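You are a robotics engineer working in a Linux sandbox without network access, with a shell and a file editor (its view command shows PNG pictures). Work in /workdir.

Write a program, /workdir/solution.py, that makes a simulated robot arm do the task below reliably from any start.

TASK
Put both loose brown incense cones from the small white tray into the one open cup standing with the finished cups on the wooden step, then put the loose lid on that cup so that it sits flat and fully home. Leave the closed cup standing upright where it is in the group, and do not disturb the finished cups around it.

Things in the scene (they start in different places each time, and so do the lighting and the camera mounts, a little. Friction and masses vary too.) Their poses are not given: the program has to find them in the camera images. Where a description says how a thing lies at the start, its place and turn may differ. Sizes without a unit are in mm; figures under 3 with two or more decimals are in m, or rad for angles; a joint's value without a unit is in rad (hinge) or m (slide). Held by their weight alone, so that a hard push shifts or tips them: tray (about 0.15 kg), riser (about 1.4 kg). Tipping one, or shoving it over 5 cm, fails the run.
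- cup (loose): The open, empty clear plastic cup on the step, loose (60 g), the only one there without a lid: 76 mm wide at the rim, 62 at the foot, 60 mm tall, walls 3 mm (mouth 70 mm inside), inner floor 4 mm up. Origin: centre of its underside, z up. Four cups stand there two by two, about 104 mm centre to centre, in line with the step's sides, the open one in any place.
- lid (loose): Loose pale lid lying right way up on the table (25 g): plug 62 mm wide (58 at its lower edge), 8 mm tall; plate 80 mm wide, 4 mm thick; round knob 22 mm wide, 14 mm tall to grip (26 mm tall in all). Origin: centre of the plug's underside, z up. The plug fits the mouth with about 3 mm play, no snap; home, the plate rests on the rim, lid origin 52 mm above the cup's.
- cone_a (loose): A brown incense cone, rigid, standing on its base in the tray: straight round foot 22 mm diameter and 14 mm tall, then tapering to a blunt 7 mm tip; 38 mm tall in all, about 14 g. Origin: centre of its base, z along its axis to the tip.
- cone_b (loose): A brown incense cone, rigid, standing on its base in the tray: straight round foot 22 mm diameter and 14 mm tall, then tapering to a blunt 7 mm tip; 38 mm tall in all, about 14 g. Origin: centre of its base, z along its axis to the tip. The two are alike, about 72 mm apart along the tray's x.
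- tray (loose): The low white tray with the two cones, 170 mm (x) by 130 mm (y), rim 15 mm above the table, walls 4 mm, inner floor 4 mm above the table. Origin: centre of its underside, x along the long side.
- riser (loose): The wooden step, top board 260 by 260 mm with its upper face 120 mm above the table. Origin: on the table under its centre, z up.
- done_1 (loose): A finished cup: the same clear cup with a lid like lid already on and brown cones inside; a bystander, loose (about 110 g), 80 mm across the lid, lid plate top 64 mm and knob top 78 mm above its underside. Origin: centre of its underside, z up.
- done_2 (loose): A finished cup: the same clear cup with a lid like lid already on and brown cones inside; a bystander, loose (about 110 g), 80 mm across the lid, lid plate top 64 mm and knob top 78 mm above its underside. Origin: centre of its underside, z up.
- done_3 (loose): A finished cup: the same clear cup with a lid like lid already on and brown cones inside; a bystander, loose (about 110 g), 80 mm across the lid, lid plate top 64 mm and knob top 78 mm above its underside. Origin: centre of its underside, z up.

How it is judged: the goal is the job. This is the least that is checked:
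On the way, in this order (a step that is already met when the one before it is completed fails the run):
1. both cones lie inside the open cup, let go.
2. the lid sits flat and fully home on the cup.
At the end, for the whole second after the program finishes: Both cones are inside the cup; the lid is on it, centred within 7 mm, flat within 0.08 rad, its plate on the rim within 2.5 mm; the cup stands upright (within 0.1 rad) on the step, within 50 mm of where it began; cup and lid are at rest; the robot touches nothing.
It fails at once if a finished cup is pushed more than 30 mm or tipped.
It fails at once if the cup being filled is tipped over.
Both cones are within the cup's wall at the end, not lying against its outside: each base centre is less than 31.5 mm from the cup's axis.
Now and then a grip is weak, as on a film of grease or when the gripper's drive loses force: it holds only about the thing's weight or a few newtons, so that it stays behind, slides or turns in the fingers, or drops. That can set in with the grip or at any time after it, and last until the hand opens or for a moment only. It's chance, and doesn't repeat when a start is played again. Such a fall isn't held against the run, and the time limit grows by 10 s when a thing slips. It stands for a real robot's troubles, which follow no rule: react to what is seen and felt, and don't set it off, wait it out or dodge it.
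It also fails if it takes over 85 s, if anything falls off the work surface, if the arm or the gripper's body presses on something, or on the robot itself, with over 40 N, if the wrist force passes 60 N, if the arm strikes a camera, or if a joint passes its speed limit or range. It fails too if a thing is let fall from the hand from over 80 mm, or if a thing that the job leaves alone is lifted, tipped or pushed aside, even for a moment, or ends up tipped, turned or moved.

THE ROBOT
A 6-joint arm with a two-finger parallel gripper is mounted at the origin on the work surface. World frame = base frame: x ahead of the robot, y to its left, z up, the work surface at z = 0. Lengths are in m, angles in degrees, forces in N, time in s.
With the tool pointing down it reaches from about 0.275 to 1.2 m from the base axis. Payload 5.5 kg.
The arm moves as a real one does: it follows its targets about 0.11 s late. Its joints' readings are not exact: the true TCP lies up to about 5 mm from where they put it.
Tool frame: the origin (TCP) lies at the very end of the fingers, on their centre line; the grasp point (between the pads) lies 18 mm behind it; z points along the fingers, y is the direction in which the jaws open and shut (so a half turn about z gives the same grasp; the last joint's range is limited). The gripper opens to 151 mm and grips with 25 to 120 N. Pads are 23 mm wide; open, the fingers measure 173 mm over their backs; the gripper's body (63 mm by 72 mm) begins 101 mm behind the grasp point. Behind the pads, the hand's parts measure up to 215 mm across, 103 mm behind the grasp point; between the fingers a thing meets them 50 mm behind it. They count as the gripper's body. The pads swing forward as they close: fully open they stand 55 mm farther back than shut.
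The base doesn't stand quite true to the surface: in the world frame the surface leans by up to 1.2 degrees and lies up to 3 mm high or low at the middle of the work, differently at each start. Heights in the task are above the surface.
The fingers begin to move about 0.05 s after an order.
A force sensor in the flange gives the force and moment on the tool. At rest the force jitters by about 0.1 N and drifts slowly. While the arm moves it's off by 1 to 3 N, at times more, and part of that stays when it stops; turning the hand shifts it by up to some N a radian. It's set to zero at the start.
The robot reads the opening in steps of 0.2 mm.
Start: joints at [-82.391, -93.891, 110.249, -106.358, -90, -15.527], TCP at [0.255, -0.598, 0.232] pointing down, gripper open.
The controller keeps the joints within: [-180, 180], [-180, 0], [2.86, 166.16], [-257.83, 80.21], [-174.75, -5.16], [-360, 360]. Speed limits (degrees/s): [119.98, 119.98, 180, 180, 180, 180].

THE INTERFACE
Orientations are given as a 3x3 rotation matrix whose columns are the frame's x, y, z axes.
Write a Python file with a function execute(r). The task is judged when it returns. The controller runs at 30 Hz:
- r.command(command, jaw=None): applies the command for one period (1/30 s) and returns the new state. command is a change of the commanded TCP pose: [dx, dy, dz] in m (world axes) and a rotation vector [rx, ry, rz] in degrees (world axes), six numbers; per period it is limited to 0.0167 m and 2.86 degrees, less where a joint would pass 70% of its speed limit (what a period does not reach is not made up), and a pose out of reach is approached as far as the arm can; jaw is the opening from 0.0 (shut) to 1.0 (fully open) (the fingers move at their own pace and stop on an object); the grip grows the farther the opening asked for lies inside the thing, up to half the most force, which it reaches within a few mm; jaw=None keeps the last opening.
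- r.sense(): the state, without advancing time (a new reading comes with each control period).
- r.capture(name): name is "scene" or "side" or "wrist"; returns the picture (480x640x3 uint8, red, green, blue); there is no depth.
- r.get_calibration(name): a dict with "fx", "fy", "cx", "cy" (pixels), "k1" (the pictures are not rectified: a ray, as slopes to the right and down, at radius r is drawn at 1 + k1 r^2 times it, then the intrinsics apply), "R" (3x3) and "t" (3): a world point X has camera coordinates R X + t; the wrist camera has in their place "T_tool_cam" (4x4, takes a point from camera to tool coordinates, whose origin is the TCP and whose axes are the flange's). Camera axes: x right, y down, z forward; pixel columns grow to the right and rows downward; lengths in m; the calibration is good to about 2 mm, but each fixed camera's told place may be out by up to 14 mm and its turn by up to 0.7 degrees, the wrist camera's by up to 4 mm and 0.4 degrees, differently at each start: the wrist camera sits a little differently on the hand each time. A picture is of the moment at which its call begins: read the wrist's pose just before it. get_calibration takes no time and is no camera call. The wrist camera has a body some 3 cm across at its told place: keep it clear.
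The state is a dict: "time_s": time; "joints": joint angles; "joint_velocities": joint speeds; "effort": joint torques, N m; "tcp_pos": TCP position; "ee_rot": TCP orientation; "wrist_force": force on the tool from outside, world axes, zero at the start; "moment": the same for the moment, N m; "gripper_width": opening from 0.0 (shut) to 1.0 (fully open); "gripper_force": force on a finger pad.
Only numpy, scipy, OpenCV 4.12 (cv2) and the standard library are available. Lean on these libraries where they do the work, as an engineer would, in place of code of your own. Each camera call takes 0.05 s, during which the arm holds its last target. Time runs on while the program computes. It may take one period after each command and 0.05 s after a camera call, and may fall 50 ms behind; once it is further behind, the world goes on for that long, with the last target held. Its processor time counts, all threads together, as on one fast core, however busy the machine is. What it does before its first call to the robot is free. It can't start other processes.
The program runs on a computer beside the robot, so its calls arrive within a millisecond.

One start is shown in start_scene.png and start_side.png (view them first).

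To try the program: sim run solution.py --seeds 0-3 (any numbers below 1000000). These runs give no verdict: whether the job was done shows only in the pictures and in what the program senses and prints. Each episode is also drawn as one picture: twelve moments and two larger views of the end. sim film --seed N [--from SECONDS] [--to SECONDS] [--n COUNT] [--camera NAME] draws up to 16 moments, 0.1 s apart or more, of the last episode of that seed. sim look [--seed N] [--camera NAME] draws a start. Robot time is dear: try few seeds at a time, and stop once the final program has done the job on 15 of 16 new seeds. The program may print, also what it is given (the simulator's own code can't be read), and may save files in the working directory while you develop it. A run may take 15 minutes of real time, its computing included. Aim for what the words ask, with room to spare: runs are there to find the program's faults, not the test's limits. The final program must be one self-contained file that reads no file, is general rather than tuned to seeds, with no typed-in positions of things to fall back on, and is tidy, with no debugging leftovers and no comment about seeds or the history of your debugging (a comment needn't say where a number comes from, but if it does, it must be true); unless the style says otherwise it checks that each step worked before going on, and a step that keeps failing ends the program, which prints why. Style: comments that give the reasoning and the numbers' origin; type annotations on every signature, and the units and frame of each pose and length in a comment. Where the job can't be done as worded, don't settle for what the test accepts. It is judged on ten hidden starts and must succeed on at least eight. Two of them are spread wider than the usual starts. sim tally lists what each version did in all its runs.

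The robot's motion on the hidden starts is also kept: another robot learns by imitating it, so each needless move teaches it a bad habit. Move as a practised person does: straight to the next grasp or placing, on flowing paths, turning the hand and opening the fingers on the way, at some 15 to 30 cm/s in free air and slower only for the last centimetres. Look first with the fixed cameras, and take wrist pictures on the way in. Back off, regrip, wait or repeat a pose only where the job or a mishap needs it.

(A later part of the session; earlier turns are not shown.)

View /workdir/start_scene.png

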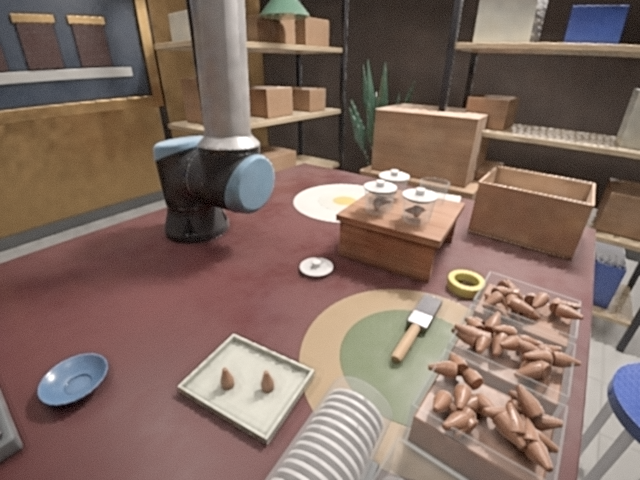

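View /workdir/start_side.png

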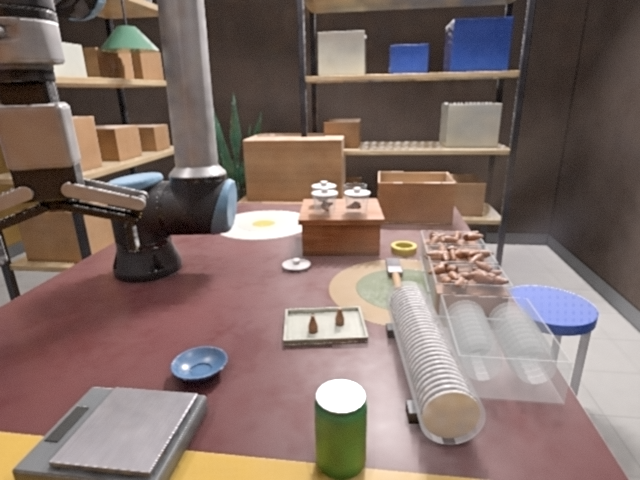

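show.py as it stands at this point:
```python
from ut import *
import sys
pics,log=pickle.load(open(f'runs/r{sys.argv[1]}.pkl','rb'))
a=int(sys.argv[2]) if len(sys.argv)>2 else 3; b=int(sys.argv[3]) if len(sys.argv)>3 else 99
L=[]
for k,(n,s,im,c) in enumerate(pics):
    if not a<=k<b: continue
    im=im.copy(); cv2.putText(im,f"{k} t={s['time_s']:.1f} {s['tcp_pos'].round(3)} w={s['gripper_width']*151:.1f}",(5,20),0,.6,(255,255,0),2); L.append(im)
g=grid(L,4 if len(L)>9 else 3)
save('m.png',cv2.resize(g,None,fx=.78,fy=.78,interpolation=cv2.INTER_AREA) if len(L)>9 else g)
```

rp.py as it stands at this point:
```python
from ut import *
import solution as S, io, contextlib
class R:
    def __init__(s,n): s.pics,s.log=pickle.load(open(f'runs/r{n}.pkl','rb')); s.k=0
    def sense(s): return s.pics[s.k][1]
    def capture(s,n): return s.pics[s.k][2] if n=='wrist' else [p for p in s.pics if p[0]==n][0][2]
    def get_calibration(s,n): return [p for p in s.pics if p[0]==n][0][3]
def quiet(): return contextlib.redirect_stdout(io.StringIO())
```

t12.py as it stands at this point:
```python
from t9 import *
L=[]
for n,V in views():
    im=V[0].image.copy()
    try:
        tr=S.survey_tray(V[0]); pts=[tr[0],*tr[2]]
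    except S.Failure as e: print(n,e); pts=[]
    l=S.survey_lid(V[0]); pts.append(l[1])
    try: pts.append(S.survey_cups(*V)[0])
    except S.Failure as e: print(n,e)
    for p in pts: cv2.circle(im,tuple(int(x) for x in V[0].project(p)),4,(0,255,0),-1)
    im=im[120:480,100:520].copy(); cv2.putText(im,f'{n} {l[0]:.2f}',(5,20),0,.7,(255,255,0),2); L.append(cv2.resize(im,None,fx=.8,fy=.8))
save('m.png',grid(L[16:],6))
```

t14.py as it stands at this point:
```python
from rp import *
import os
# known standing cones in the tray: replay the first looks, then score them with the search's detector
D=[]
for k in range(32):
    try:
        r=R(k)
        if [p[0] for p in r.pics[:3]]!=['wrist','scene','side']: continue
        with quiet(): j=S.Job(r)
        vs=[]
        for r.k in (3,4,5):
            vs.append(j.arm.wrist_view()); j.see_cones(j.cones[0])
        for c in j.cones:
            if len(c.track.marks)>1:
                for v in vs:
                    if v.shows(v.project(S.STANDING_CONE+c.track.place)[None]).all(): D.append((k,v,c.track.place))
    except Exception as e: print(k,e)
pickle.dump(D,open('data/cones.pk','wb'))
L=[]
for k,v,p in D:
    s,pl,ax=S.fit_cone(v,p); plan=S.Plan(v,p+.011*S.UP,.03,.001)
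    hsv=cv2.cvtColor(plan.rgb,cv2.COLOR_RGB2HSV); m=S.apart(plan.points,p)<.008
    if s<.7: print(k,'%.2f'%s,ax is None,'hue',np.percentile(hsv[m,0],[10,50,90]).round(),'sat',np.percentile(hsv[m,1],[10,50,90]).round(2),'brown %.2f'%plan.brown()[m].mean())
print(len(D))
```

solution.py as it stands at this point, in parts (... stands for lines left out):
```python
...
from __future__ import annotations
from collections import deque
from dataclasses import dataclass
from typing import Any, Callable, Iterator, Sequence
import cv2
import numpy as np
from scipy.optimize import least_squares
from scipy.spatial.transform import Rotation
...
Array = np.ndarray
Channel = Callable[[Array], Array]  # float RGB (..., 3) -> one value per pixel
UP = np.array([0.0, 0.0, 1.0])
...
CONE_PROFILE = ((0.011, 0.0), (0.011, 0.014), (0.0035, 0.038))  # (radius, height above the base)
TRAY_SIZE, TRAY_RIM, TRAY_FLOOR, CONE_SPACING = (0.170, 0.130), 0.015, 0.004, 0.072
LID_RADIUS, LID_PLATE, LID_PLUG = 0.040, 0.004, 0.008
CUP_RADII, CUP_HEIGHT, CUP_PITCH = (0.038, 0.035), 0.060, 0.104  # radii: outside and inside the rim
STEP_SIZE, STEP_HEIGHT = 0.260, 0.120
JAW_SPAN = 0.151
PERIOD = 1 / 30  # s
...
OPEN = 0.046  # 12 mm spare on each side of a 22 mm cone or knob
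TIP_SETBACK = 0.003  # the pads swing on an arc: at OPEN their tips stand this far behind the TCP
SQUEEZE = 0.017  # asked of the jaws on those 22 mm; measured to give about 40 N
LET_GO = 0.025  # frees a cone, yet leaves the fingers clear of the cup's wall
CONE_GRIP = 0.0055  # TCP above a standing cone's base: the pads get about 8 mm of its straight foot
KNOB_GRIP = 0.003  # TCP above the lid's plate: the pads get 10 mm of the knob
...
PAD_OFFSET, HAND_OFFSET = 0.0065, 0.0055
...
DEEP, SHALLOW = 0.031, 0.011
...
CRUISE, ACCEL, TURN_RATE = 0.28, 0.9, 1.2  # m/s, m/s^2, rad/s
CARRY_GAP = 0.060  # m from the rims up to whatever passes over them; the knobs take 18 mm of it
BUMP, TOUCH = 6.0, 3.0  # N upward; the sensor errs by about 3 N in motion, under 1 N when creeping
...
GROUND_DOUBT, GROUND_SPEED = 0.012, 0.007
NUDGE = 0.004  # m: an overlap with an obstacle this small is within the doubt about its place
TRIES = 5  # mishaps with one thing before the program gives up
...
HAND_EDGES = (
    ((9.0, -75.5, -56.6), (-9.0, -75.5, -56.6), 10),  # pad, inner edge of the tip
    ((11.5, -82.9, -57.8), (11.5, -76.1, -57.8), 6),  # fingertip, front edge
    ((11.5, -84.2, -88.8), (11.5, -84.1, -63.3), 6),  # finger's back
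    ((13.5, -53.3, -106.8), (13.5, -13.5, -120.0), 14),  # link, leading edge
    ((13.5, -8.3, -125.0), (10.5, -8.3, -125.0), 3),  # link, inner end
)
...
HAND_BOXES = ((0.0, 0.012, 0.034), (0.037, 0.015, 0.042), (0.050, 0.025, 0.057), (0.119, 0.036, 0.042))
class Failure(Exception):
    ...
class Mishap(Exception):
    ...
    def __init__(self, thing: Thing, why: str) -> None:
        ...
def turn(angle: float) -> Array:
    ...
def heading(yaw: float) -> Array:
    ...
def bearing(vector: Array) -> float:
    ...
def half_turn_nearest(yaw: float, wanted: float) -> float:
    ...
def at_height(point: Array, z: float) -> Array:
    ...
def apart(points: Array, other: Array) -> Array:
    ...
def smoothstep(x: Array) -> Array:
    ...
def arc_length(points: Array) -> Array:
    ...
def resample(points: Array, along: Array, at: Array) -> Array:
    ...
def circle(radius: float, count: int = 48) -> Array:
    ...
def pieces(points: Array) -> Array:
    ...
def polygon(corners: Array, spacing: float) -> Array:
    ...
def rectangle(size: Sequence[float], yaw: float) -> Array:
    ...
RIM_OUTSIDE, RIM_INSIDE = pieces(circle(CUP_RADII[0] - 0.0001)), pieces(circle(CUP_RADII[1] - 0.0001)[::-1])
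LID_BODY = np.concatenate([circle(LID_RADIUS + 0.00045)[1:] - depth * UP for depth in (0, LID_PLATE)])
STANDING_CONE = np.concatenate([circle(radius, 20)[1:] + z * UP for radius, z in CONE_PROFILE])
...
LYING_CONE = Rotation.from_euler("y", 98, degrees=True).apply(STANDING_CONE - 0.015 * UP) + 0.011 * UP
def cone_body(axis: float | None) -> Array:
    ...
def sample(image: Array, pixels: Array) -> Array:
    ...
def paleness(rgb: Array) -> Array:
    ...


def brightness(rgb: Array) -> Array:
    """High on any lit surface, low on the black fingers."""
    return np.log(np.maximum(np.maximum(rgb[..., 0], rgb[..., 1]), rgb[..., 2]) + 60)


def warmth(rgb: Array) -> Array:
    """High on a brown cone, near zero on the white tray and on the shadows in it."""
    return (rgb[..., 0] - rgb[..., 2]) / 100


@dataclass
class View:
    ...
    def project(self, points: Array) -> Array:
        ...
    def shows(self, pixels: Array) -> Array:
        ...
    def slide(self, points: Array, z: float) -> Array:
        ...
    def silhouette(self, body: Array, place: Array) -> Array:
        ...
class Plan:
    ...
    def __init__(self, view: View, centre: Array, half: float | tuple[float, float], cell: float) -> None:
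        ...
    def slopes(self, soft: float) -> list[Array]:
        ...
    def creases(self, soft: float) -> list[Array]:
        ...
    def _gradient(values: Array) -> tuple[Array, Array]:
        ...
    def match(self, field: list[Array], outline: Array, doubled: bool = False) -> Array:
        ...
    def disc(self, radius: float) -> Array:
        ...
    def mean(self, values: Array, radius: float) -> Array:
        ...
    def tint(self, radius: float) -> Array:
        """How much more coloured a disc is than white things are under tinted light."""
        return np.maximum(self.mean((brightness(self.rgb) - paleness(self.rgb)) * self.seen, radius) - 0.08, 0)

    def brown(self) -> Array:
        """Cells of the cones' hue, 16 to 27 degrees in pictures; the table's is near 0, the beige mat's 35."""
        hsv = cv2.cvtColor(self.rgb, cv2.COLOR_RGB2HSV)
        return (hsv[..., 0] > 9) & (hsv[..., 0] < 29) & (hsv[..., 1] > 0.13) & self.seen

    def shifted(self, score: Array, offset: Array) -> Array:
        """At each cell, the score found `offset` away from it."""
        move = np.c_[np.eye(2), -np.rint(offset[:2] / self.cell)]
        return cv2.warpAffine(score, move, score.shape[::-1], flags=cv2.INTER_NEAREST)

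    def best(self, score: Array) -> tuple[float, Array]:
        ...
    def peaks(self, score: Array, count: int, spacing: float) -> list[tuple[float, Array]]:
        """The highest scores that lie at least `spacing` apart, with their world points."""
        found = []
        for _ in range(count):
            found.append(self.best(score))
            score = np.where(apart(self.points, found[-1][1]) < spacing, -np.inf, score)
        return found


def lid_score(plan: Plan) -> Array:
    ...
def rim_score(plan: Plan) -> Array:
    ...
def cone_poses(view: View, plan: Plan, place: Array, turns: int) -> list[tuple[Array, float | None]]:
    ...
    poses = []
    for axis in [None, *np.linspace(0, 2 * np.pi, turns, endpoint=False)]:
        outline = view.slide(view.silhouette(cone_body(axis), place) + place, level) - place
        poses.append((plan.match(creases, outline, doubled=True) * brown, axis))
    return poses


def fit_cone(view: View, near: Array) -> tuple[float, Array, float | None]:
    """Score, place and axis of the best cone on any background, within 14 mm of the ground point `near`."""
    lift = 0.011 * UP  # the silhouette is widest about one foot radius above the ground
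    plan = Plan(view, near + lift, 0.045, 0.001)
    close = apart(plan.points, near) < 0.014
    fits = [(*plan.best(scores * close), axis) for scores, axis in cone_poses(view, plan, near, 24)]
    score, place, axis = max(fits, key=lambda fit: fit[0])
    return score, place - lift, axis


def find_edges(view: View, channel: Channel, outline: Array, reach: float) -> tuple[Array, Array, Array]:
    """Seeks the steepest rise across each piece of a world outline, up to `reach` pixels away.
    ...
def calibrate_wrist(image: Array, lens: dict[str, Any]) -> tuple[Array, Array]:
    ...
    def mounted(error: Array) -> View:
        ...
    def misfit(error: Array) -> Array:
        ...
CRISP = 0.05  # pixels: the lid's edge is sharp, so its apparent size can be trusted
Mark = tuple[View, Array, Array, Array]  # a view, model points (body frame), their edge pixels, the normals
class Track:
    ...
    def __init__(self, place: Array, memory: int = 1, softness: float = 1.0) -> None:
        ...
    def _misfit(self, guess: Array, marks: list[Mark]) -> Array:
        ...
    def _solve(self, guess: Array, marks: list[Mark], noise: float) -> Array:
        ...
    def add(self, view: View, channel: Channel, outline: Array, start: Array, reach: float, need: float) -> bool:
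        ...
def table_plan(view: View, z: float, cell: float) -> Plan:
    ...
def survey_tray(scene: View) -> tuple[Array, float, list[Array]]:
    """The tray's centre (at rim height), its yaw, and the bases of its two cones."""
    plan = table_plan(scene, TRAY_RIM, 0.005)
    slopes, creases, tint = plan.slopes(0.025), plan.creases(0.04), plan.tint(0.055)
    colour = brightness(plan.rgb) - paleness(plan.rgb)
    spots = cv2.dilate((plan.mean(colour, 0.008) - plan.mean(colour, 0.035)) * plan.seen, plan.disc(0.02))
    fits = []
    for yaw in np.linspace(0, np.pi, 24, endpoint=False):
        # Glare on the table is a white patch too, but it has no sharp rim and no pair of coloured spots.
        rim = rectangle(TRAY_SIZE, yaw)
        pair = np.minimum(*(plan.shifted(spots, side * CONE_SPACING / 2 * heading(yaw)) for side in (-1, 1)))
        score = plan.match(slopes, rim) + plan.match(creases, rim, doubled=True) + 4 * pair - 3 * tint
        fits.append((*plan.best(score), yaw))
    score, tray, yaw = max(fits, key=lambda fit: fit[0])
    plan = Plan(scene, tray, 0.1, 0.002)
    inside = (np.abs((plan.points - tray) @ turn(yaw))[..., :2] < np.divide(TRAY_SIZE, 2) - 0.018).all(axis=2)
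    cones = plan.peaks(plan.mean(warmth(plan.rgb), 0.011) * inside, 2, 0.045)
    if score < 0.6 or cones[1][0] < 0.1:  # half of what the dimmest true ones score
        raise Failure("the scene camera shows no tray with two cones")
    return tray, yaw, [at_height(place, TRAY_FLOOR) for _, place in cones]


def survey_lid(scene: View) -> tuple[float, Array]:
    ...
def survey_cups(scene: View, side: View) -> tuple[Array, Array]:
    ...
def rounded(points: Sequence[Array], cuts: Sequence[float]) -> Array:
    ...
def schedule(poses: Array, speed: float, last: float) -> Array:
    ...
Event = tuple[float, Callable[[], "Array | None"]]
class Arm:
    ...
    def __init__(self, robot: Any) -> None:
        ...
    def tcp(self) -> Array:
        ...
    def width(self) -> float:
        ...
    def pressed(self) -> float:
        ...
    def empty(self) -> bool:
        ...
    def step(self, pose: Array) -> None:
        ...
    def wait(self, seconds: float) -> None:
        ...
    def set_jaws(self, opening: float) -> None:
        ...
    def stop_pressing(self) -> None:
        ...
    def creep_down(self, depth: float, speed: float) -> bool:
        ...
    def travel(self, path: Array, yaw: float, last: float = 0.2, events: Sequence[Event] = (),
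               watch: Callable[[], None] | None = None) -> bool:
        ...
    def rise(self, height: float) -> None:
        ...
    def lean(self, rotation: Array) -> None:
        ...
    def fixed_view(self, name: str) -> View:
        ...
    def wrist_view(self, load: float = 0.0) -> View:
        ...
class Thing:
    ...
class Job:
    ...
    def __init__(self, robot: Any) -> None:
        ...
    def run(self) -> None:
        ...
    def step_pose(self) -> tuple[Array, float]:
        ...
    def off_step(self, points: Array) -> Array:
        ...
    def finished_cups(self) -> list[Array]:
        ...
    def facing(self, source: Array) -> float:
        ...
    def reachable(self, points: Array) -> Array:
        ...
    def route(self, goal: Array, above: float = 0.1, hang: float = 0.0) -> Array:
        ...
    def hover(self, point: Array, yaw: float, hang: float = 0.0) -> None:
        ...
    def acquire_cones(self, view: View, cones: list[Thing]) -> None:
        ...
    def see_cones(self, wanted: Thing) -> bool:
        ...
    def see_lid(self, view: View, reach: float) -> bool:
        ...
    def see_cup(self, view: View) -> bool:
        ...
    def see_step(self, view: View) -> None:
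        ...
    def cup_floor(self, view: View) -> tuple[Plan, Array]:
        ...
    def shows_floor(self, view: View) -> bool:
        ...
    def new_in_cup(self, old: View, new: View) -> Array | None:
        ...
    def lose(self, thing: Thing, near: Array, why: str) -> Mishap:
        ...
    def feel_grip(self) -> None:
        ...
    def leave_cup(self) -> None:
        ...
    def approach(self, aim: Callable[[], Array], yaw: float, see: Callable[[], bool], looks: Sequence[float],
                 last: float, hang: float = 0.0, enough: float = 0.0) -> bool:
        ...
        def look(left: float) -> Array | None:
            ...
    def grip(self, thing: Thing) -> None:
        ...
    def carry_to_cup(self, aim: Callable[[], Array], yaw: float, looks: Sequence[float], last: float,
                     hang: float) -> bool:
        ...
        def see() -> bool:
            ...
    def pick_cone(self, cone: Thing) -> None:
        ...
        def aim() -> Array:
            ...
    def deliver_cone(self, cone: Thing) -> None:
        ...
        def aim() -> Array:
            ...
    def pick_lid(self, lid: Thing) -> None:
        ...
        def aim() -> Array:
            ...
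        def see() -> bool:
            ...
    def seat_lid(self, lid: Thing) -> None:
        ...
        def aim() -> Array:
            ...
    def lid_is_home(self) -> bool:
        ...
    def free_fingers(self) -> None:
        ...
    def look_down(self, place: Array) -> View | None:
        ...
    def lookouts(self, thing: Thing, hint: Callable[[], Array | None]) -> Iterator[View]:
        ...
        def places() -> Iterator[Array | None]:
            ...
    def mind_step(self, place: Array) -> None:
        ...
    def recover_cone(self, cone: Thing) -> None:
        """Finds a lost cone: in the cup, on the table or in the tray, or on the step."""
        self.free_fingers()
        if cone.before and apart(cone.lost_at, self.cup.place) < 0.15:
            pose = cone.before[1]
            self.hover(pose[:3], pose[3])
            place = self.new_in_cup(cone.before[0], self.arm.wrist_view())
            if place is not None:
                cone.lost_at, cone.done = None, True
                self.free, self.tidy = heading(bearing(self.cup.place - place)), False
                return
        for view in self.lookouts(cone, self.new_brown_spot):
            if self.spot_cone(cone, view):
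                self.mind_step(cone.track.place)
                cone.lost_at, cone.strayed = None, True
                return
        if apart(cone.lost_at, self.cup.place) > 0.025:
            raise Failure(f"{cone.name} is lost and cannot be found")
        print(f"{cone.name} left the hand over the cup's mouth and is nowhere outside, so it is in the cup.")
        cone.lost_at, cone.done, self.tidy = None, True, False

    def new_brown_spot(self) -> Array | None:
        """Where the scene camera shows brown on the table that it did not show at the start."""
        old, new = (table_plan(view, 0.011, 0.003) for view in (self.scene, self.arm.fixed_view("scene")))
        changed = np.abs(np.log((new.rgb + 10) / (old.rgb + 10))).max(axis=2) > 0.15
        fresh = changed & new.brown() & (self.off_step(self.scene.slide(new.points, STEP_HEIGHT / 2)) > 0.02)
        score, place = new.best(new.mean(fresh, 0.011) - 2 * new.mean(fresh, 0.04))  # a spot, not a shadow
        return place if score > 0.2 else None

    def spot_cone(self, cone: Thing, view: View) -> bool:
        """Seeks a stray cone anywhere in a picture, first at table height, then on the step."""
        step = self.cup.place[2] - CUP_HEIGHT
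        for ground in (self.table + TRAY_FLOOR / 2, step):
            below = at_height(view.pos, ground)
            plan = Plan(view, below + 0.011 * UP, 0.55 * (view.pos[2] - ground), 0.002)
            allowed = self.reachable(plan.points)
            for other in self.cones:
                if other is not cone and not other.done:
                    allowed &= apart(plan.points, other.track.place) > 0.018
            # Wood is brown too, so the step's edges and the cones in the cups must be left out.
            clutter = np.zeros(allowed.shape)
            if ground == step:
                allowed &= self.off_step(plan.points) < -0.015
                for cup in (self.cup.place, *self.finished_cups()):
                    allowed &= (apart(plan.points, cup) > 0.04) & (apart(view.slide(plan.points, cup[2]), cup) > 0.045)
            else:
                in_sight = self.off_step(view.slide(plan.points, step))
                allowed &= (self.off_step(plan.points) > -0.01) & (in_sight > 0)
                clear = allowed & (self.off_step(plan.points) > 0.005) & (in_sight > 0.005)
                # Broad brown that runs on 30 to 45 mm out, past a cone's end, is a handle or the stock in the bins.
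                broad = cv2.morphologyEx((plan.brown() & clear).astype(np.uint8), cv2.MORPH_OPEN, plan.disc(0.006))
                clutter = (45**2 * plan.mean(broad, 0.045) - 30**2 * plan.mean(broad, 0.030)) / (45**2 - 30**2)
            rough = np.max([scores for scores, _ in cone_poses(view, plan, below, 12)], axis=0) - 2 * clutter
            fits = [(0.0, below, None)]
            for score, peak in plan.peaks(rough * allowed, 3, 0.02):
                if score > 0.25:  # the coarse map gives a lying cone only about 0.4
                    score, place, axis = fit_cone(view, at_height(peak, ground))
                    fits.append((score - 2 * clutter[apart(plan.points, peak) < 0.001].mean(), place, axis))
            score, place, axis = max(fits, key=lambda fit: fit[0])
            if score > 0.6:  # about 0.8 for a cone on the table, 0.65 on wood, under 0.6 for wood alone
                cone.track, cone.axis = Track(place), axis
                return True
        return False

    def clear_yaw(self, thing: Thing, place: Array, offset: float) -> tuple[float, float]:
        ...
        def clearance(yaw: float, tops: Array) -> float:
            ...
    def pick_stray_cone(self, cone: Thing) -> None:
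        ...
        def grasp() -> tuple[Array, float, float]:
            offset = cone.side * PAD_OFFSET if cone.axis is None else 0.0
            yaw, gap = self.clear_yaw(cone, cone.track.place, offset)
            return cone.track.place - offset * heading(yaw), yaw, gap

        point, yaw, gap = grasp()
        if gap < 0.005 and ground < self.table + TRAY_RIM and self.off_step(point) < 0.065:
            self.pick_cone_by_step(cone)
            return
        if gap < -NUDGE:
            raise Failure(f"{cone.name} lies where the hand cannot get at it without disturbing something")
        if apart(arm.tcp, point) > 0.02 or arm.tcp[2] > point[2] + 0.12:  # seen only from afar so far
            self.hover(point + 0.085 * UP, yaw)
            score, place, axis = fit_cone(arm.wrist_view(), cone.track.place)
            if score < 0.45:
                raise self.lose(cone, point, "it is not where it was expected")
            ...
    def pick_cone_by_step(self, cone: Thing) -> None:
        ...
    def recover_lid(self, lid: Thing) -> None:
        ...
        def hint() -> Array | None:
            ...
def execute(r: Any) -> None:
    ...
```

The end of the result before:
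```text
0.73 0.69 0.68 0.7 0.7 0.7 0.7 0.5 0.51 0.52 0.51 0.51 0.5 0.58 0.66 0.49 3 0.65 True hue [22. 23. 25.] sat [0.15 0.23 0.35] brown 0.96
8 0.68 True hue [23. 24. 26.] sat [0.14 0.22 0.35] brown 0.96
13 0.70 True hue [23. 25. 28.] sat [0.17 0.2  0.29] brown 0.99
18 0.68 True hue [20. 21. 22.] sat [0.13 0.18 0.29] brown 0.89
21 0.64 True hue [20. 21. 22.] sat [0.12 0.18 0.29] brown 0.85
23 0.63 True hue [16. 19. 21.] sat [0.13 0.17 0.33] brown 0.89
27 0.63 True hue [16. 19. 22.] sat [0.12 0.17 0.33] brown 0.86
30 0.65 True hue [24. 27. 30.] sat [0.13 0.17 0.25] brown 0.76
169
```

```bash
cd /workdir && echo '{"drop":{"cone 1":[-0.002,-0.0015]}}' > cfg.json; sim run dev.py --seeds 103; python show.py 32 5 14
```

View /workdir/m.png

```text
seed 103: ran (32.94 s, 0.34 s of it while the program computed)
  peaks (forces smoothed over 0.04 s; joint_speed as a share of its limit): {'wrist_N': 11.64, 'joint_speed': 0.28}
  printed:
      INJECT cone 1 [ 0.422 -0.19   0.006] from cup 0.585
    3.7 s, cone 1: it slipped from the fingers
      fit_cone 0.44 [ 0.427 -0.194 -0.003] None
      fit_cone 0.64 [ 0.427 -0.196 -0.003] None
      fit_cone 0.75 [ 0.427 -0.195 -0.003] None
      creep True 7.9
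      new_in_cup 0.33
      new_in_cup 0.19
      creep True 3.2
      home? off 0.5 dz -0.6
    Done: both cones are in the cup and the lid is home.
    rec 32
seed 103 drawn, picture: /workdir/pics/film_78_103.png
1 run
```

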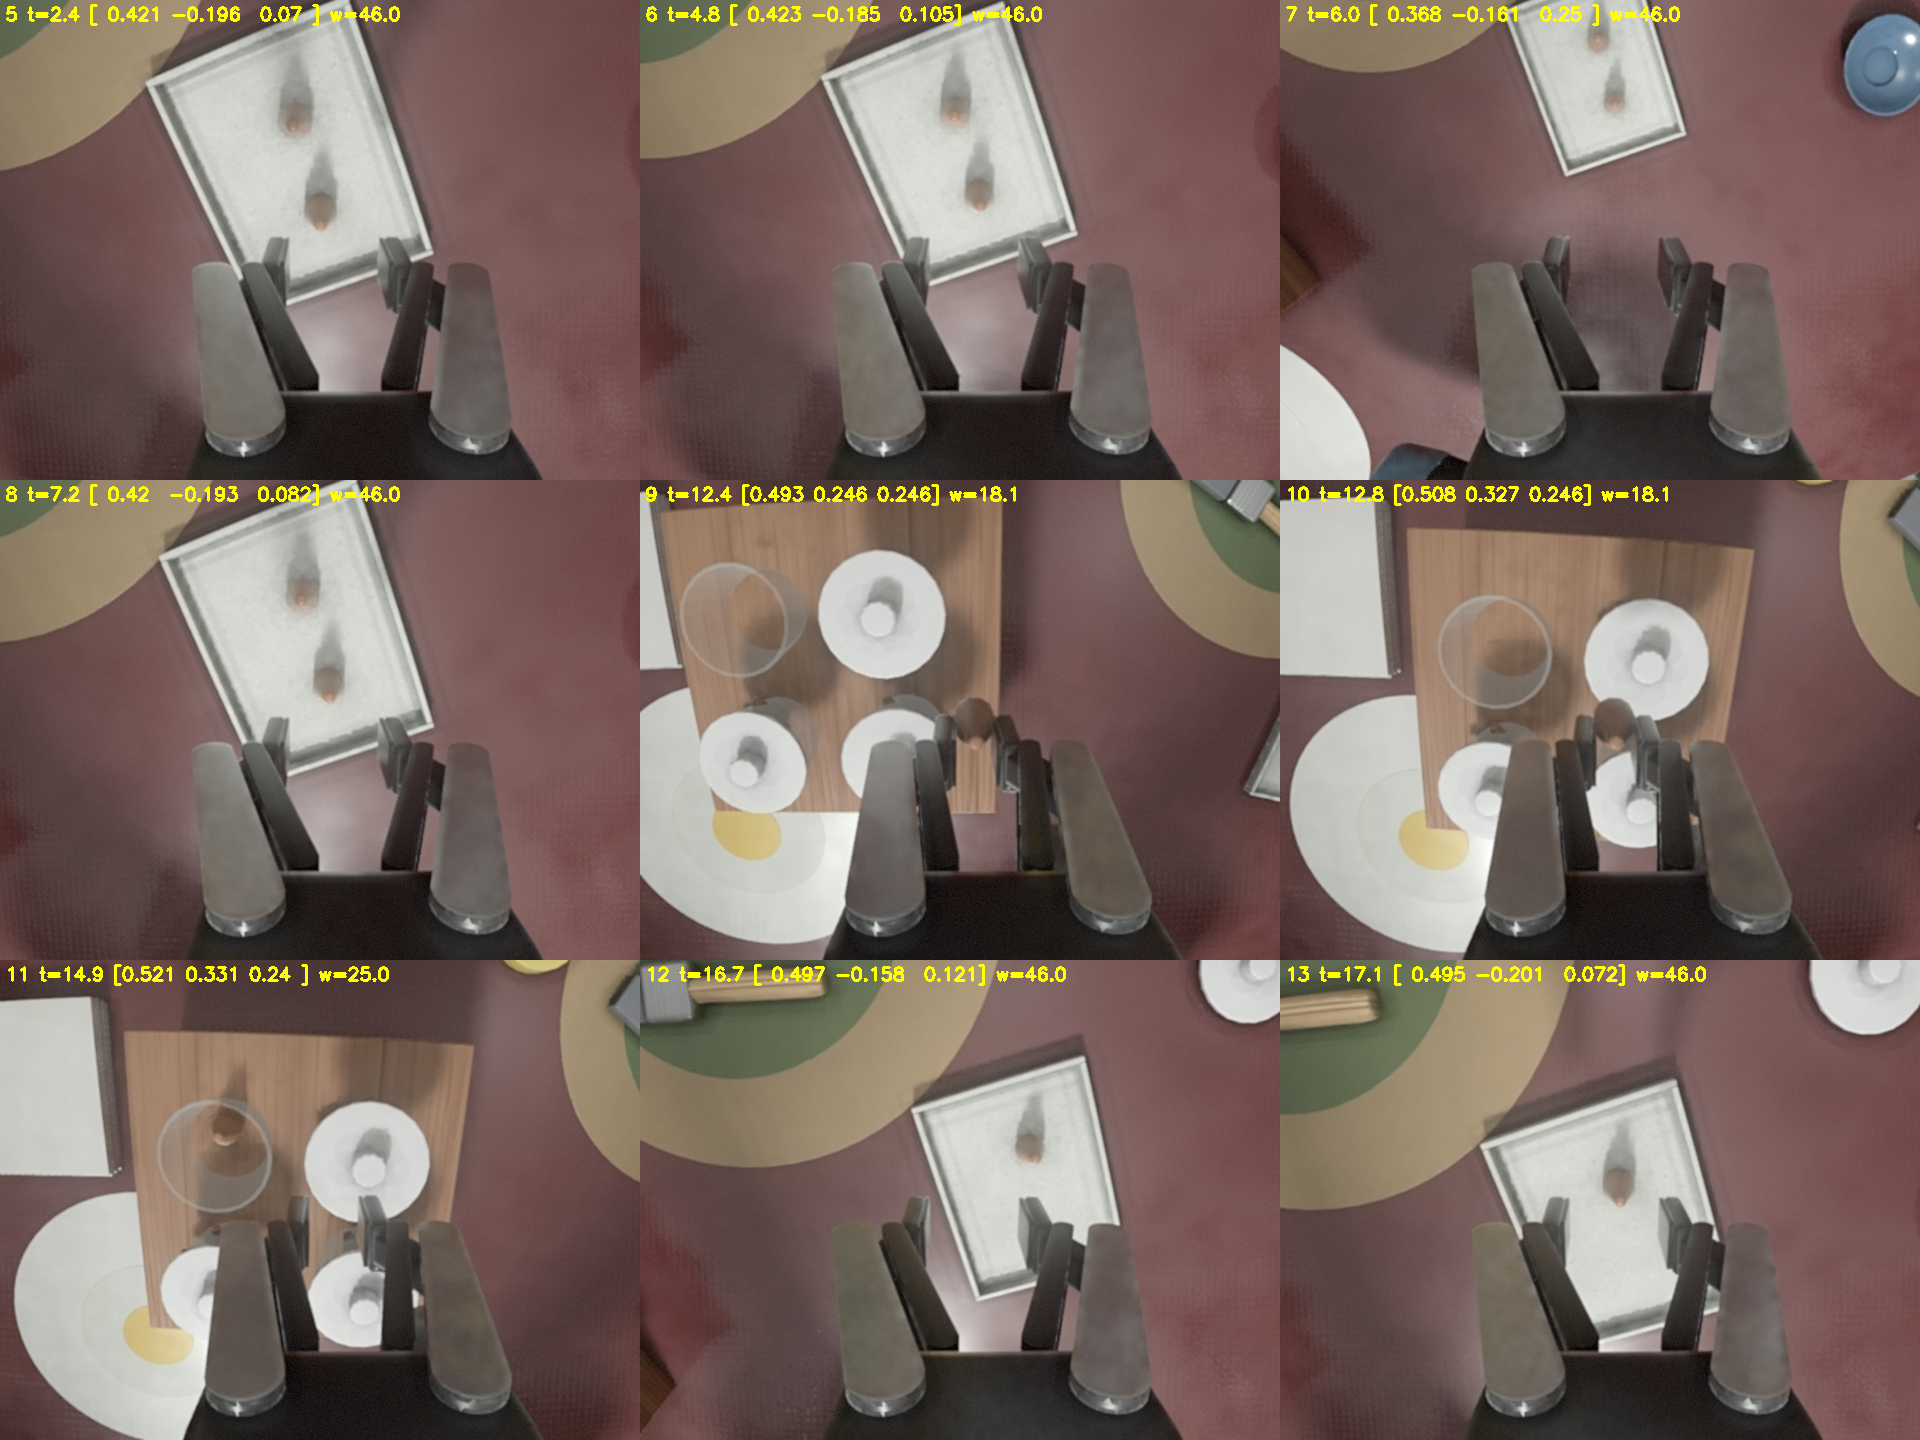

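```bash
cd /workdir && python - <<'E'
s=open('solution.py').read()
def rep(a,b):
    global s
    assert s.count(a)==1,a
    s=s.replace(a,b)
rep('''        """Cells of the cones' hue, 16 to 27 degrees in pictures; the table's is near 0, the beige mat's 35."""
        hsv = cv2.cvtColor(self.rgb, cv2.COLOR_RGB2HSV)
        return (hsv[..., 0] > 9) & (hsv[..., 0] < 29) & (hsv[..., 1] > 0.13) & self.seen
''','''        """Cells of the cones' hue, 16 to 27 degrees in pictures; the table's is near 0, the beige mat's 35.

        On white ground a cone looks washed out and its hue wanders, but there any small warm patch will do.
        """
        hue, saturation, _ = cv2.split(cv2.cvtColor(self.rgb, cv2.COLOR_RGB2HSV))
        on_white = cv2.morphologyEx(saturation, cv2.MORPH_OPEN, self.disc(0.015)) < 0.09
        warm = np.where(on_white, (hue < 45) & (saturation > 0.09), (hue < 29) & (saturation > 0.13))
        return warm & (hue > 9) & self.seen
''')
rep('''def warmth(rgb''','''def colour(rgb: Array) -> Array:
    """Near zero on white and grey, high on anything coloured."""
    return brightness(rgb) - paleness(rgb)


def warmth(rgb''')
rep("self.mean((brightness(self.rgb) - paleness(self.rgb)) * self.seen, radius)","self.mean(colour(self.rgb) * self.seen, radius)")
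rep('''    colour = brightness(plan.rgb) - paleness(plan.rgb)
    spots = cv2.dilate((plan.mean(colour, 0.008) - plan.mean(colour, 0.035)) * plan.seen, plan.disc(0.02))
''','''    coloured = colour(plan.rgb)
    spots = cv2.dilate((plan.mean(coloured, 0.008) - plan.mean(coloured, 0.035)) * plan.seen, plan.disc(0.02))
''')
open('solution.py','w').write(s)
E
cat > t15.py <<'E'
from rp import *
D=pickle.load(open('data/cones.pk','rb'))
r=R(32)
with quiet(): j=S.Job(r)
for r.k in (6,7,8):
    v=j.arm.wrist_view(); D+= [(32,v,np.array([.427,-.195,0.])),(32,v,np.array([.488,-.204,0.]))]
sc=[]
for k,v,p in D:
    s,pl,ax=S.fit_cone(v,p); sc.append(s)
    plan=S.Plan(v,p+.011*S.UP,.06,.002); rough=np.max([x for x,_ in S.cone_poses(v,plan,S.at_height(v.pos,p[2]),12)],axis=0)[S.apart(plan.points,p)<.014].max()
    if s<.72 or k==32 or ax is not None or rough<.4: print(k,'%.2f rough %.2f'%(s,rough),ax)
print(np.percentile(sc,[0,5,50]))
E
python t15.py; cat cf.py | head -40; head -30 t10.py t11.py
```

```text
3 0.67 rough 0.59 None
8 0.71 rough 0.67 None
13 0.71 rough 0.79 None
24 0.71 rough 0.72 None
32 0.82 rough 0.77 None
32 0.69 rough 0.74 None
32 0.73 rough 0.77 None
32 0.79 rough 0.81 None
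32 0.84 rough 0.74 None
32 0.75 rough 0.77 None
[0.6662 0.7403 0.8373]
from solution import *
def cone_body(axis):
    if axis is None: return STANDING_CONE
    lying=Rotation.from_euler("y",98,degrees=True).apply(STANDING_CONE-0.012*UP)+0.0115*UP
    return lying@turn(axis).T
def creases(plan,soft=0.02):
    logs=cv2.GaussianBlur(np.log(plan.rgb+10),(0,0),0.7)
    grey=logs.mean(axis=2,keepdims=True); logs=3*(logs-grey)+0.6*grey
    gx,gy=cv2.Sobel(logs,-1,1,0,scale=1/8),cv2.Sobel(logs,-1,0,1,scale=1/8)
    xx,yy,xy=(gx*gx).mean(2),(gy*gy).mean(2),(gx*gy).mean(2)
    scale=plan.seen/(xx+yy+np.float32(soft**2))
    return [(xx-yy)*scale,2*xy*scale]
def match2(plan,f,outline):
    cells=np.rint(outline.mean(axis=1)[:,:2]/plan.cell).astype(int)
    along=(outline[:,1]-outline[:,0]); a=2*(np.arctan2(along[:,1],along[:,0])+np.pi/2)
    half=np.abs(cells).max(); kernel=np.zeros((2*half+1,2*half+1,2),np.float32)
    np.add.at(kernel,(cells[:,1]+half,cells[:,0]+half),np.c_[np.cos(a),np.sin(a)]/len(a))
    return sum(cv2.filter2D(f[i],-1,kernel[...,i],borderType=cv2.BORDER_CONSTANT) for i in(0,1))
def brown(plan):
    hsv=cv2.cvtColor(plan.rgb,cv2.COLOR_RGB2HSV)
    return plan.mean(((hsv[...,0]>7)&(hsv[...,0]<33)&(hsv[...,1]>.17)&plan.seen).astype('f4'),.007)
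def flat(view,body,place):
    p=body+place; q=view.pos+(p-view.pos)*((place[2]+.011-view.pos[2])/(p[:,2:]-view.pos[2]))-place-.011*UP
    return polygon(q[cv2.convexHull(q[:,:2].astype('f4'),returnPoints=False)[:,0]],.001)
def pose(view,place,half=.014):
    plan=Plan(view,place+.011*UP,half+.035,.001); f=creases(plan,.015); g=brown(plan)*(plan.distance(place)<half)
    res=[(*plan.best(match2(plan,f,flat(view,cone_body(a),place))*g),a) for a in [None,*np.radians(np.arange(0,360,15))]]
    s,p,a=max(res,key=lambda x:x[0]); return s,p-.011*UP,a,res[0][0],max(r[0] for r in res[1:])
def spot(view,centre,half,count=5):
    plan=Plan(view,centre+.011*UP,half,.002); f=creases(plan,.025)
    sc=np.max([match2(plan,f,flat(view,cone_body(a),view.pos*(1,1,0)+centre*UP)) for a in [None,*np.radians(np.arange(0,360,30))]],0)*brown(plan)
    return [(v,*pose(view,p-.011*UP)) for v,p in plan.peaks(sc,count,.02)]
==> t10.py <==
from rp import *
L=[]
for n in (0,2,3,4,5,11,12,13,14,19,20,21,24,26):
    r=R(n); j=S.Job(r); ks=[k for k,p in enumerate(r.pics) if k>5 and p[0]=='wrist' and p[1]['tcp_pos'][2]>.21 and p[1]['gripper_width']*151<27]
    o=[]; T=np.array([s['time_s'] for _,_,s in r.log]); P=np.array([s['tcp_pos'] for _,_,s in r.log])
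    for r.k in ks:
        v=j.arm.wrist_view(.024 if r.k!=ks[-1] else .045)
        if not j.see_cup(v): continue
        t=S.Track(j.cup.place); t.add(v,S.paleness,np.concatenate([S.RIM_OUTSIDE,S.RIM_INSIDE]),j.cup.place,2.5,.3)
        i=np.searchsorted(T,r.pics[r.k][1]['time_s']-1e-4); i=min(i,len(T)-1); sp=np.linalg.norm((P[i]-P[i-1])[:2])*30
        o.append((sp,S.apart(j.arm.tcp,j.cup.place),t.place.copy(),j.cup.place[2]))
    r.k=len(r.pics)-1; j.lid.track=S.Track(j.cup.place+.004*S.UP,True); j.see_lid(j.arm.wrist_view(),.04); z=j.lid.track.place[2]-.004
    print(n,' | '.join('v%.2f d%.2f %+.1f/%+.1f'%(a,d,(p[2]-z)*1e3,(q-z)*1e3) for a,d,p,q in o[:8]))
    im=j.arm.wrist_view(); a=im.image.copy()
    sq=S.rectangle((.26,.26),S.bearing(j.corner)+np.pi/4)[:,0]+j.cup.place-j.corner-.06*S.UP
    for q in im.project(sq): cv2.circle(a,tuple(q.astype(int)),1,(0,255,0),-1)
    L.append(a[:400])
save('m.png',cv2.resize(grid(L,4),None,fx=.7,fy=.7,interpolation=cv2.INTER_AREA))

==> t11.py <==
from rp import *
import time
L=[]
for n in (15,16,23,25,9,18,17,26):
    r=R(n); j=S.Job(r)
    for r.k in (3,4,5): j.see_cones(j.cones[0])
    j.cones[1].done=n in(23,25,26)
    ks=[k for k,p in enumerate(r.pics) if p[0]=='wrist' and k>5 and p[1]['tcp_pos'][2]>.245 and p[1]['gripper_width']>.3 ]
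    if n in(23,25,26):
        for r.k in range(6,ks[0]): j.see_cup(j.arm.wrist_view(.024))
    for r.k in ks[:2]:
        v=j.arm.wrist_view(); t=time.process_time(); j.see_step(v); t=time.process_time()-t; a=v.image.copy(); c,y=j.step_pose()
        ok=j.spot_cone(j.cones[0],v)
        print(n,r.k,j.step_seen and round(j.step_seen[0],2),round(t,2),ok and (j.cones[0].track.place.round(3),j.off_step(j.cones[0].track.place).round(3)))
        for q in v.project(S.rectangle((.26,.26),y)[:,0]+c): cv2.circle(a,tuple(q.astype(int)),1,(0,255,0),-1)
        if ok: cv2.circle(a,tuple(v.project(j.cones[0].track.place).astype(int)),25,(0,255,255),1)
        L.append(a[:400])
save('m.png',cv2.resize(grid(L,4),None,fx=.75,fy=.75,interpolation=cv2.INTER_AREA))
```

```bash
cd /workdir && python - <<'E'
s=open('solution.py').read()
def rep(a,b):
    global s
    assert s.count(a)==1,a
    s=s.replace(a,b)
rep('''        for view in self.lookouts(cone, self.new_brown_spot):
            if self.spot_cone(cone, view):
                self.mind_step(cone.track.place)
                cone.lost_at, cone.strayed = None, True
                return
        if apart(cone.lost_at, self.cup.place) > 0.025:
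            raise Failure(f"{cone.name} is lost and cannot be found")
        print(f"{cone.name} left the hand over the cup's mouth and is nowhere outside, so it is in the cup.")
        cone.lost_at, cone.done, self.tidy = None, True, False
''','''        fits: list[ConeFit] = []
        for view in self.lookouts(cone, self.new_brown_spot):
            fits += self.spot_cones(cone, view)
            if any(score > SURE_CONE for score, _, _ in fits):
                break
        score, place, axis = max(fits, key=lambda fit: fit[0], default=(0.0, None, None))
        if score <= SURE_CONE and apart(cone.lost_at, self.cup.place) < 0.025:
            print(f"{cone.name} left the hand over the cup's mouth and is nowhere outside, so it is in the cup.")
            cone.lost_at, cone.done, self.tidy = None, True, False
        elif score > LIKELY_CONE:  # with nothing better in sight, a doubtful one is worth a closer look
            cone.track, cone.axis, cone.lost_at, cone.strayed = Track(place), axis, None, True
            self.mind_step(place)
        else:
            raise Failure(f"{cone.name} is lost and cannot be found")
''')
rep('''    def spot_cone(self, cone: Thing, view: View) -> bool:
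        """Seeks a stray cone anywhere in a picture, first at table height, then on the step."""
        step = self.cup.place[2] - CUP_HEIGHT
''','''    def spot_cones(self, cone: Thing, view: View) -> list[ConeFit]:
        """Candidates for a stray cone anywhere in a picture, first at table height, then on the step."""
        step, fits = self.cup.place[2] - CUP_HEIGHT, []
''')
rep("            fits = [(0.0, below, None)]\n","")
rep('''            score, place, axis = max(fits, key=lambda fit: fit[0])
            if score > 0.6:  # about 0.8 for a cone on the table, 0.65 on wood, under 0.6 for wood alone
                cone.track, cone.axis = Track(place), axis
                return True
        return False
''','''            if any(score > SURE_CONE for score, _, _ in fits):
                break
        return fits
''')
rep('''def fit_cone(view: View, near: Array) -> tuple[float, Array, float | None]:
    """Score, place and axis of the best cone on any background, within 14 mm of the ground point `near`."""''',
'''ConeFit = tuple[float, Array, "float | None"]  # score, reference point (world, m), axis as in cone_body
# A cone scores about 0.8 on the table and 0.65 on wood; wood alone stays under 0.6.
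SURE_CONE, LIKELY_CONE = 0.6, 0.45


def fit_cone(view: View, near: Array) -> ConeFit:
    """The best cone on any background, within 14 mm of the ground point `near`."""''')
rep("            if score < 0.45:\n","            if score < LIKELY_CONE:\n")
open('solution.py','w').write(s)
E
cat > t16.py <<'E'
from rp import *
for n in (15,16,23,25,9,18,17,26,27,28,29,32,13,14,19,20):
    r=R(n)
    with quiet(): j=S.Job(r)
    for r.k in (3,4,5): j.see_cones(j.cones[0])
    o=[]
    for r.k in range(6,len(r.pics)):
        p=r.pics[r.k]
        if p[0]!='wrist': continue
        v=j.arm.wrist_view(.024 if p[1]['gripper_width']<.15 else 0)
        if p[1]['gripper_width']<.15 and not j.cup.marks: j.see_cup(v)
        if p[1]['tcp_pos'][2]>.1 and p[1]['gripper_width']>.3:
            j.see_step(v); j.cones[1].done=True
            o.append((r.k,[(round(s,2),*(pl*1e3).round().astype(int).tolist()) for s,pl,a in j.spot_cones(j.cones[0],v) if s>.45]))
    print(n,[(c.track.place[:2]*1e3).round().tolist() for c in j.cones],[x for x in o if x[1]])
E
python t16.py
```

```text
15 [[458.0, -191.0], [503.0, -151.0]] [(6, [(np.float32(0.91), 505, -151, 0)])]
16 [[520.0, -78.0], [496.0, -23.0]] [(7, [(np.float32(0.71), 559, 58, 3)]), (8, [(np.float32(0.84), 498, -23, 3), (np.float32(0.69), 558, 59, 3)]), (10, [(np.float32(0.77), 497, -24, 3), (np.float32(0.74), 558, 55, 3)]), (11, [(np.float64(0.46), 413, 431, 119), (np.float64(0.47), 343, 405, 119)]), (12, [(np.float32(0.8), 498, -23, 3), (np.float32(0.69), 559, 56, 3)]), (13, [(np.float32(0.49), 602, 239, 3), (np.float64(0.5), 516, 448, 119)]), (15, [(np.float32(0.46), 399, 432, 3), (np.float32(0.47), 310, 396, 3), (np.float32(0.51), 563, 458, 3), (np.float64(0.55), 558, 443, 119), (np.float64(0.49), 562, 419, 119)]), (17, [(np.float32(0.89), 497, -24, 3)])]
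23 [[520.0, -108.0], [583.0, -111.0]] [(6, [(np.float32(0.86), 518, -117, 0), (np.float32(0.8), 583, -111, 0)]), (10, [(np.float32(0.84), 583, -112, 0), (np.float32(0.5), 595, 48, 0)]), (12, [(np.float32(0.59), 541, 33, 0), (np.float64(0.48), 617, 143, 125)]), (15, [(np.float64(0.62), 402, 291, 125), (np.float64(0.52), 601, 46, 125)]), (16, [(np.float32(0.72), 541, 32, 0)])]
25 [[425.0, -420.0], [385.0, -371.0]] [(6, [(np.float32(0.74), 457, -410, 3), (np.float32(0.87), 383, -369, 3)]), (8, [(np.float32(0.83), 454, -413, 3)]), (12, [(np.float32(0.86), 383, -369, 3)]), (13, [(np.float32(0.84), 383, -370, 3)]), (15, [(np.float32(0.86), 536, 60, 3)])]
9 [[518.0, 14.0], [555.0, 53.0]] [(6, [(np.float32(0.79), 517, 10, 2), (np.float32(0.77), 555, 52, 2)]), (8, [(np.float32(0.77), 518, 10, 2), (np.float32(0.76), 555, 52, 2)]), (9, [(np.float32(0.81), 518, 11, 2), (np.float32(0.78), 557, 53, 2)]), (10, [(np.float32(0.77), 556, 53, 2), (np.float32(0.58), 520, 15, 2)]), (12, [(np.float64(0.61), 599, 179, 120), (np.float64(0.5), 608, 211, 120), (np.float64(0.47), 607, 256, 120)]), (14, [(np.float64(0.61), 599, 179, 120), (np.float64(0.5), 608, 211, 120)]), (15, [(np.float32(0.86), 516, 10, 2)]), (18, [(np.float32(0.88), 515, 12, 2)]), (20, [(np.float32(0.88), 515, 12, 2)])]
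18 [[511.0, -117.0], [565.0, -126.0]] [(6, [(np.float32(0.82), 566, -126, 0), (np.float32(0.77), 501, 34, 0), (np.float32(0.51), 409, 128, 0)]), (15, [(np.float64(0.55), 462, 229, 123), (np.float64(0.51), 465, 252, 123)]), (16, [(np.float32(0.79), 566, -126, 0)]), (19, [(np.float64(0.46), 693, 287, 123), (np.float64(0.53), 562, 258, 123)]), (20, [(np.float64(0.59), 475, 328, 123), (np.float64(0.46), 614, 182, 123)]), (23, [(np.float64(0.48), 662, 71, 123), (np.float64(0.51), 477, 326, 123), (np.float64(0.47), 610, 189, 123)]), (24, [(np.float64(0.48), 469, 299, 123), (np.float64(0.45), 472, 319, 123)]), (25, [(np.float32(0.54), 444, 91, 0), (np.float64(0.5), 505, 90, 123), (np.float64(0.53), 443, 95, 123)]), (26, [(np.float64(0.55), 448, 128, 123), (np.float64(0.56), 450, 147, 123)]), (27, [(np.float64(0.49), 678, 153, 123)]), (28, [(np.float32(0.49), 682, 144, 0), (np.float64(0.54), 692, 236, 123), (np.float64(0.6), 698, 297, 123), (np.float64(0.53), 692, 236, 123)]), (29, [(np.float32(0.47), 586, 567, 0)])]
17 [[426.0, -310.0], [506.0, -316.0]] [(6, [(np.float32(0.73), 449, -42, 8), (np.float32(0.46), 331, 197, 8)]), (11, [(np.float64(0.46), 617, 326, 122), (np.float64(0.51), 615, 306, 122)]), (12, [(np.float64(0.48), 615, 312, 122), (np.float64(0.52), 407, 403, 122)]), (14, [(np.float64(0.45), 381, 215, 122)]), (15, [(np.float64(0.56), 396, 391, 122), (np.float64(0.5), 378, 181, 122)]), (16, [(np.float64(0.46), 621, 359, 122)]), (17, [(np.float32(0.59), 621, 379, 8), (np.float64(0.51), 614, 392, 122), (np.float64(0.53), 609, 345, 122)]), (19, [(np.float64(0.5), 377, 164, 122), (np.float64(0.48), 381, 213, 122)]), (20, [(np.float64(0.49), 478, 249, 122), (np.float64(0.49), 606, 191, 122)]), (21, [(np.float32(0.68), 621, 382, 8), (np.float32(0.5), 601, 153, 8)])]
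26 [[427.0, -197.0], [487.0, -191.0]] [(6, [(np.float32(0.73), 487, -191, 4), (np.float32(0.77), 405, -216, 4)]), (11, [(np.float32(0.8), 487, -192, 4)]), (13, [(np.float32(0.45), 580, -127, 4)]), (15, [(np.float64(0.49), 513, 289, 122)]), (16, [(np.float64(0.56), 345, 324, 122), (np.float64(0.45), 445, 254, 122)]), (17, [(np.float64(0.51), 346, 140, 122)]), (18, [(np.float32(0.63), 582, -125, 4), (np.float32(0.53), 565, 101, 4)]), (25, [(np.float64(0.46), 419, 325, 122)])]
27 [[520.0, -108.0], [583.0, -111.0]] [(7, [(np.float32(0.85), 583, -114, 0), (np.float32(0.81), 527, -109, 0)]), (8, [(np.float32(0.81), 527, -110, 0), (np.float32(0.82), 584, -115, 0)]), (12, [(np.float32(0.83), 583, -112, 0)]), (14, [(np.float32(0.7), 559, -4, 0)]), (15, [(np.float32(0.46), 564, -18, 0), (np.float64(0.6), 402, 291, 125), (np.float64(0.54), 601, 46, 125)])]
28 [[425.0, -420.0], [385.0, -371.0]] [(6, [(np.float32(0.62), 573, -34, 3), (np.float32(0.66), 383, -369, 3)]), (7, [(np.float64(0.53), 642, 101, 126), (np.float64(0.54), 461, 337, 126), (np.float64(0.46), 423, 153, 126)]), (11, [(np.float32(0.86), 382, -369, 3)]), (12, [(np.float32(0.81), 382, -369, 3)]), (14, [(np.float32(0.83), 514, 63, 3), (np.float32(0.51), 412, 147, 3), (np.float32(0.45), 372, 174, 3)])]
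29 [[458.0, -190.0], [503.0, -151.0]] [(6, [(np.float32(0.85), 502, -151, 0), (np.float32(0.85), 455, -191, 0)]), (7, [(np.float32(0.88), 504, -151, 0), (np.float32(0.71), 504, 43, 0)]), (8, [(np.float64(0.46), 528, 426, 123), (np.float64(0.49), 686, 155, 123)]), (12, [(np.float32(0.76), 503, -154, 0)]), (14, [(np.float32(0.67), 463, 102, 0)])]
32 [[428.0, -192.0], [488.0, -204.0]] [(6, [(np.float32(0.81), 427, -195, -3), (np.float32(0.71), 489, -204, -3)]), (7, [(np.float32(0.78), 488, -205, -3), (np.float32(0.72), 428, -196, -3)]), (12, [(np.float32(0.75), 487, -205, -3)])]
13 [[514.0, -337.0], [571.0, -354.0]] [(9, [(np.float32(0.79), 571, -356, 4)]), (13, [(np.float32(0.59), 739, -83, 4), (np.float64(0.47), 564, 215, 116)])]
14 [[493.0, -331.0], [541.0, -352.0]] [(9, [(np.float32(0.83), 541, -356, 3)]), (13, [(np.float32(0.45), 663, -38, 3)]), (17, [(np.float64(0.49), 601, 392, 116)]), (20, [(np.float64(0.5), 601, 392, 116)]), (23, [(np.float64(0.5), 601, 392, 116)]), (26, [(np.float64(0.5), 601, 393, 116)])]
19 [[519.0, -79.0], [496.0, -22.0]] [(6, [(np.float32(0.74), 497, -23, 4), (np.float32(0.7), 515, 54, 4)]), (10, [(np.float32(0.64), 498, -23, 4)]), (13, [(np.float64(0.48), 464, 368, 118), (np.float64(0.55), 439, 399, 118), (np.float64(0.49), 603, 227, 118)])]
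20 [[426.0, -310.0], [506.0, -316.0]] [(6, [(np.float32(0.78), 434, -236, 8)]), (11, [(np.float32(0.73), 507, -316, 8)]), (14, [(np.float32(0.46), 599, 111, 8), (np.float64(0.53), 617, 326, 122), (np.float64(0.48), 515, 389, 122), (np.float64(0.52), 615, 309, 122)]), (17, [(np.float32(0.54), 612, 140, 8), (np.float64(0.51), 473, 291, 122)])]
```

```bash
cd /workdir && python - <<'E'
s=open('solution.py').read()
def rep(a,b):
    global s
    assert s.count(a)==1,a
    s=s.replace(a,b)
rep('''# A cone scores about 0.8 on the table and 0.65 on wood; wood alone stays under 0.6.
SURE_CONE, LIKELY_CONE = 0.6, 0.45
''','''# Scores above which a cone is (likely, sure). A true one gets about 0.8 on the table and 0.65 on the
# step, where the wood's grain alone reaches 0.62.
ON_TABLE, ON_STEP = (0.45, 0.6), (0.6, 0.7)
''')
rep("if score < LIKELY_CONE:","if score < ON_TABLE[0]:")
a=s.index("        fits: list[ConeFit] = []"); b=s.index("    def new_brown_spot")
s=s[:a]+'''        fits: list[ConeFit] = []
        for view in self.lookouts(cone, self.new_brown_spot):
            if self.spot_cone(cone, view, fits):
                break
        score, place, axis = max(fits, key=lambda fit: fit[0], default=(0.0, None, None))
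        if score < ON_STEP[0] and apart(cone.lost_at, self.cup.place) < 0.025:
            print(f"{cone.name} left the hand over the cup's mouth and is nowhere outside, so it is in the cup.")
            cone.lost_at, cone.done, self.tidy = None, True, False
        elif fits:  # if none is sure, the likeliest is worth a closer look
            cone.track, cone.axis, cone.lost_at, cone.strayed = Track(place), axis, None, True
            self.mind_step(place)
        else:
            raise Failure(f"{cone.name} is lost and cannot be found")

'''+s[b:]
rep('''    def spot_cones(self, cone: Thing, view: View) -> list[ConeFit]:
        """Candidates for a stray cone anywhere in a picture, first at table height, then on the step."""
        step, fits = self.cup.place[2] - CUP_HEIGHT, []
        for ground in (self.table + TRAY_FLOOR / 2, step):
''','''    def spot_cone(self, cone: Thing, view: View, fits: list[ConeFit]) -> bool:
        """Adds to `fits` a picture's likely places of a stray cone, on the table, then on the step; True once sure."""
        step = self.cup.place[2] - CUP_HEIGHT
        for ground, (likely, sure) in ((self.table + TRAY_FLOOR / 2, ON_TABLE), (step, ON_STEP)):
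''')
rep('''                    fits.append((score - 2 * clutter[apart(plan.points, peak) < 0.001].mean(), place, axis))
            if any(score > SURE_CONE for score, _, _ in fits):
                break
        return fits
''','''                    score -= 2 * clutter[apart(plan.points, peak) < 0.001].mean()
                    if score > likely:
                        found.append((score, place, axis))
            if any(score > sure for score, _, _ in found):
                fits[:] = found
                return True
            fits += found
        return False
''')
rep("            for score, peak in plan.peaks(rough * allowed, 3, 0.02):","            found = []\n            for score, peak in plan.peaks(rough * allowed, 3, 0.02):")
rep('''"""Adds to `fits` a picture's likely places of a stray cone, on the table, then on the step; True once sure."""''',
'''"""Seeks a stray cone anywhere in a picture, first at table height, then on the step.

        Likely finds are added to `fits`. A sure one replaces those of earlier pictures, and returns True.
        """''')
open('solution.py','w').write(s)
E
awk 'length>120' solution.py; python -m pyflakes solution.py 2>/dev/null; python t12.py; sim run solution.py --seeds 100,104-106
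```

```text
seed 100: ran (21.79 s, 0.14 s of it while the program computed)
  peaks (forces smoothed over 0.04 s; joint_speed as a share of its limit): {'wrist_N': 9.14, 'joint_speed': 0.28}
  printed:
    Done: both cones are in the cup and the lid is home.
seed 104: ran (23.4 s, 0.15 s of it while the program computed)
  peaks (forces smoothed over 0.04 s; joint_speed as a share of its limit): {'wrist_N': 11.72, 'joint_speed': 0.3}
  printed:
    Done: both cones are in the cup and the lid is home.
seed 105: ran (20.95 s, 0.13 s of it while the program computed)
  peaks (forces smoothed over 0.04 s; joint_speed as a share of its limit): {'wrist_N': 9.14, 'joint_speed': 0.26}
  printed:
    Done: both cones are in the cup and the lid is home.
seed 106: ran (21.0 s, 0.13 s of it while the program computed)
  peaks (forces smoothed over 0.04 s; joint_speed as a share of its limit): {'wrist_N': 10.15, 'joint_speed': 0.31}
  printed:
    Done: both cones are in the cup and the lid is home.
seed 100 drawn, picture: /workdir/pics/film_82_100.png
seed 104 drawn, picture: /workdir/pics/film_82_104.png
seed 105 drawn, picture: /workdir/pics/film_82_105.png
seed 106 drawn, picture: /workdir/pics/film_82_106.png
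4 run
```

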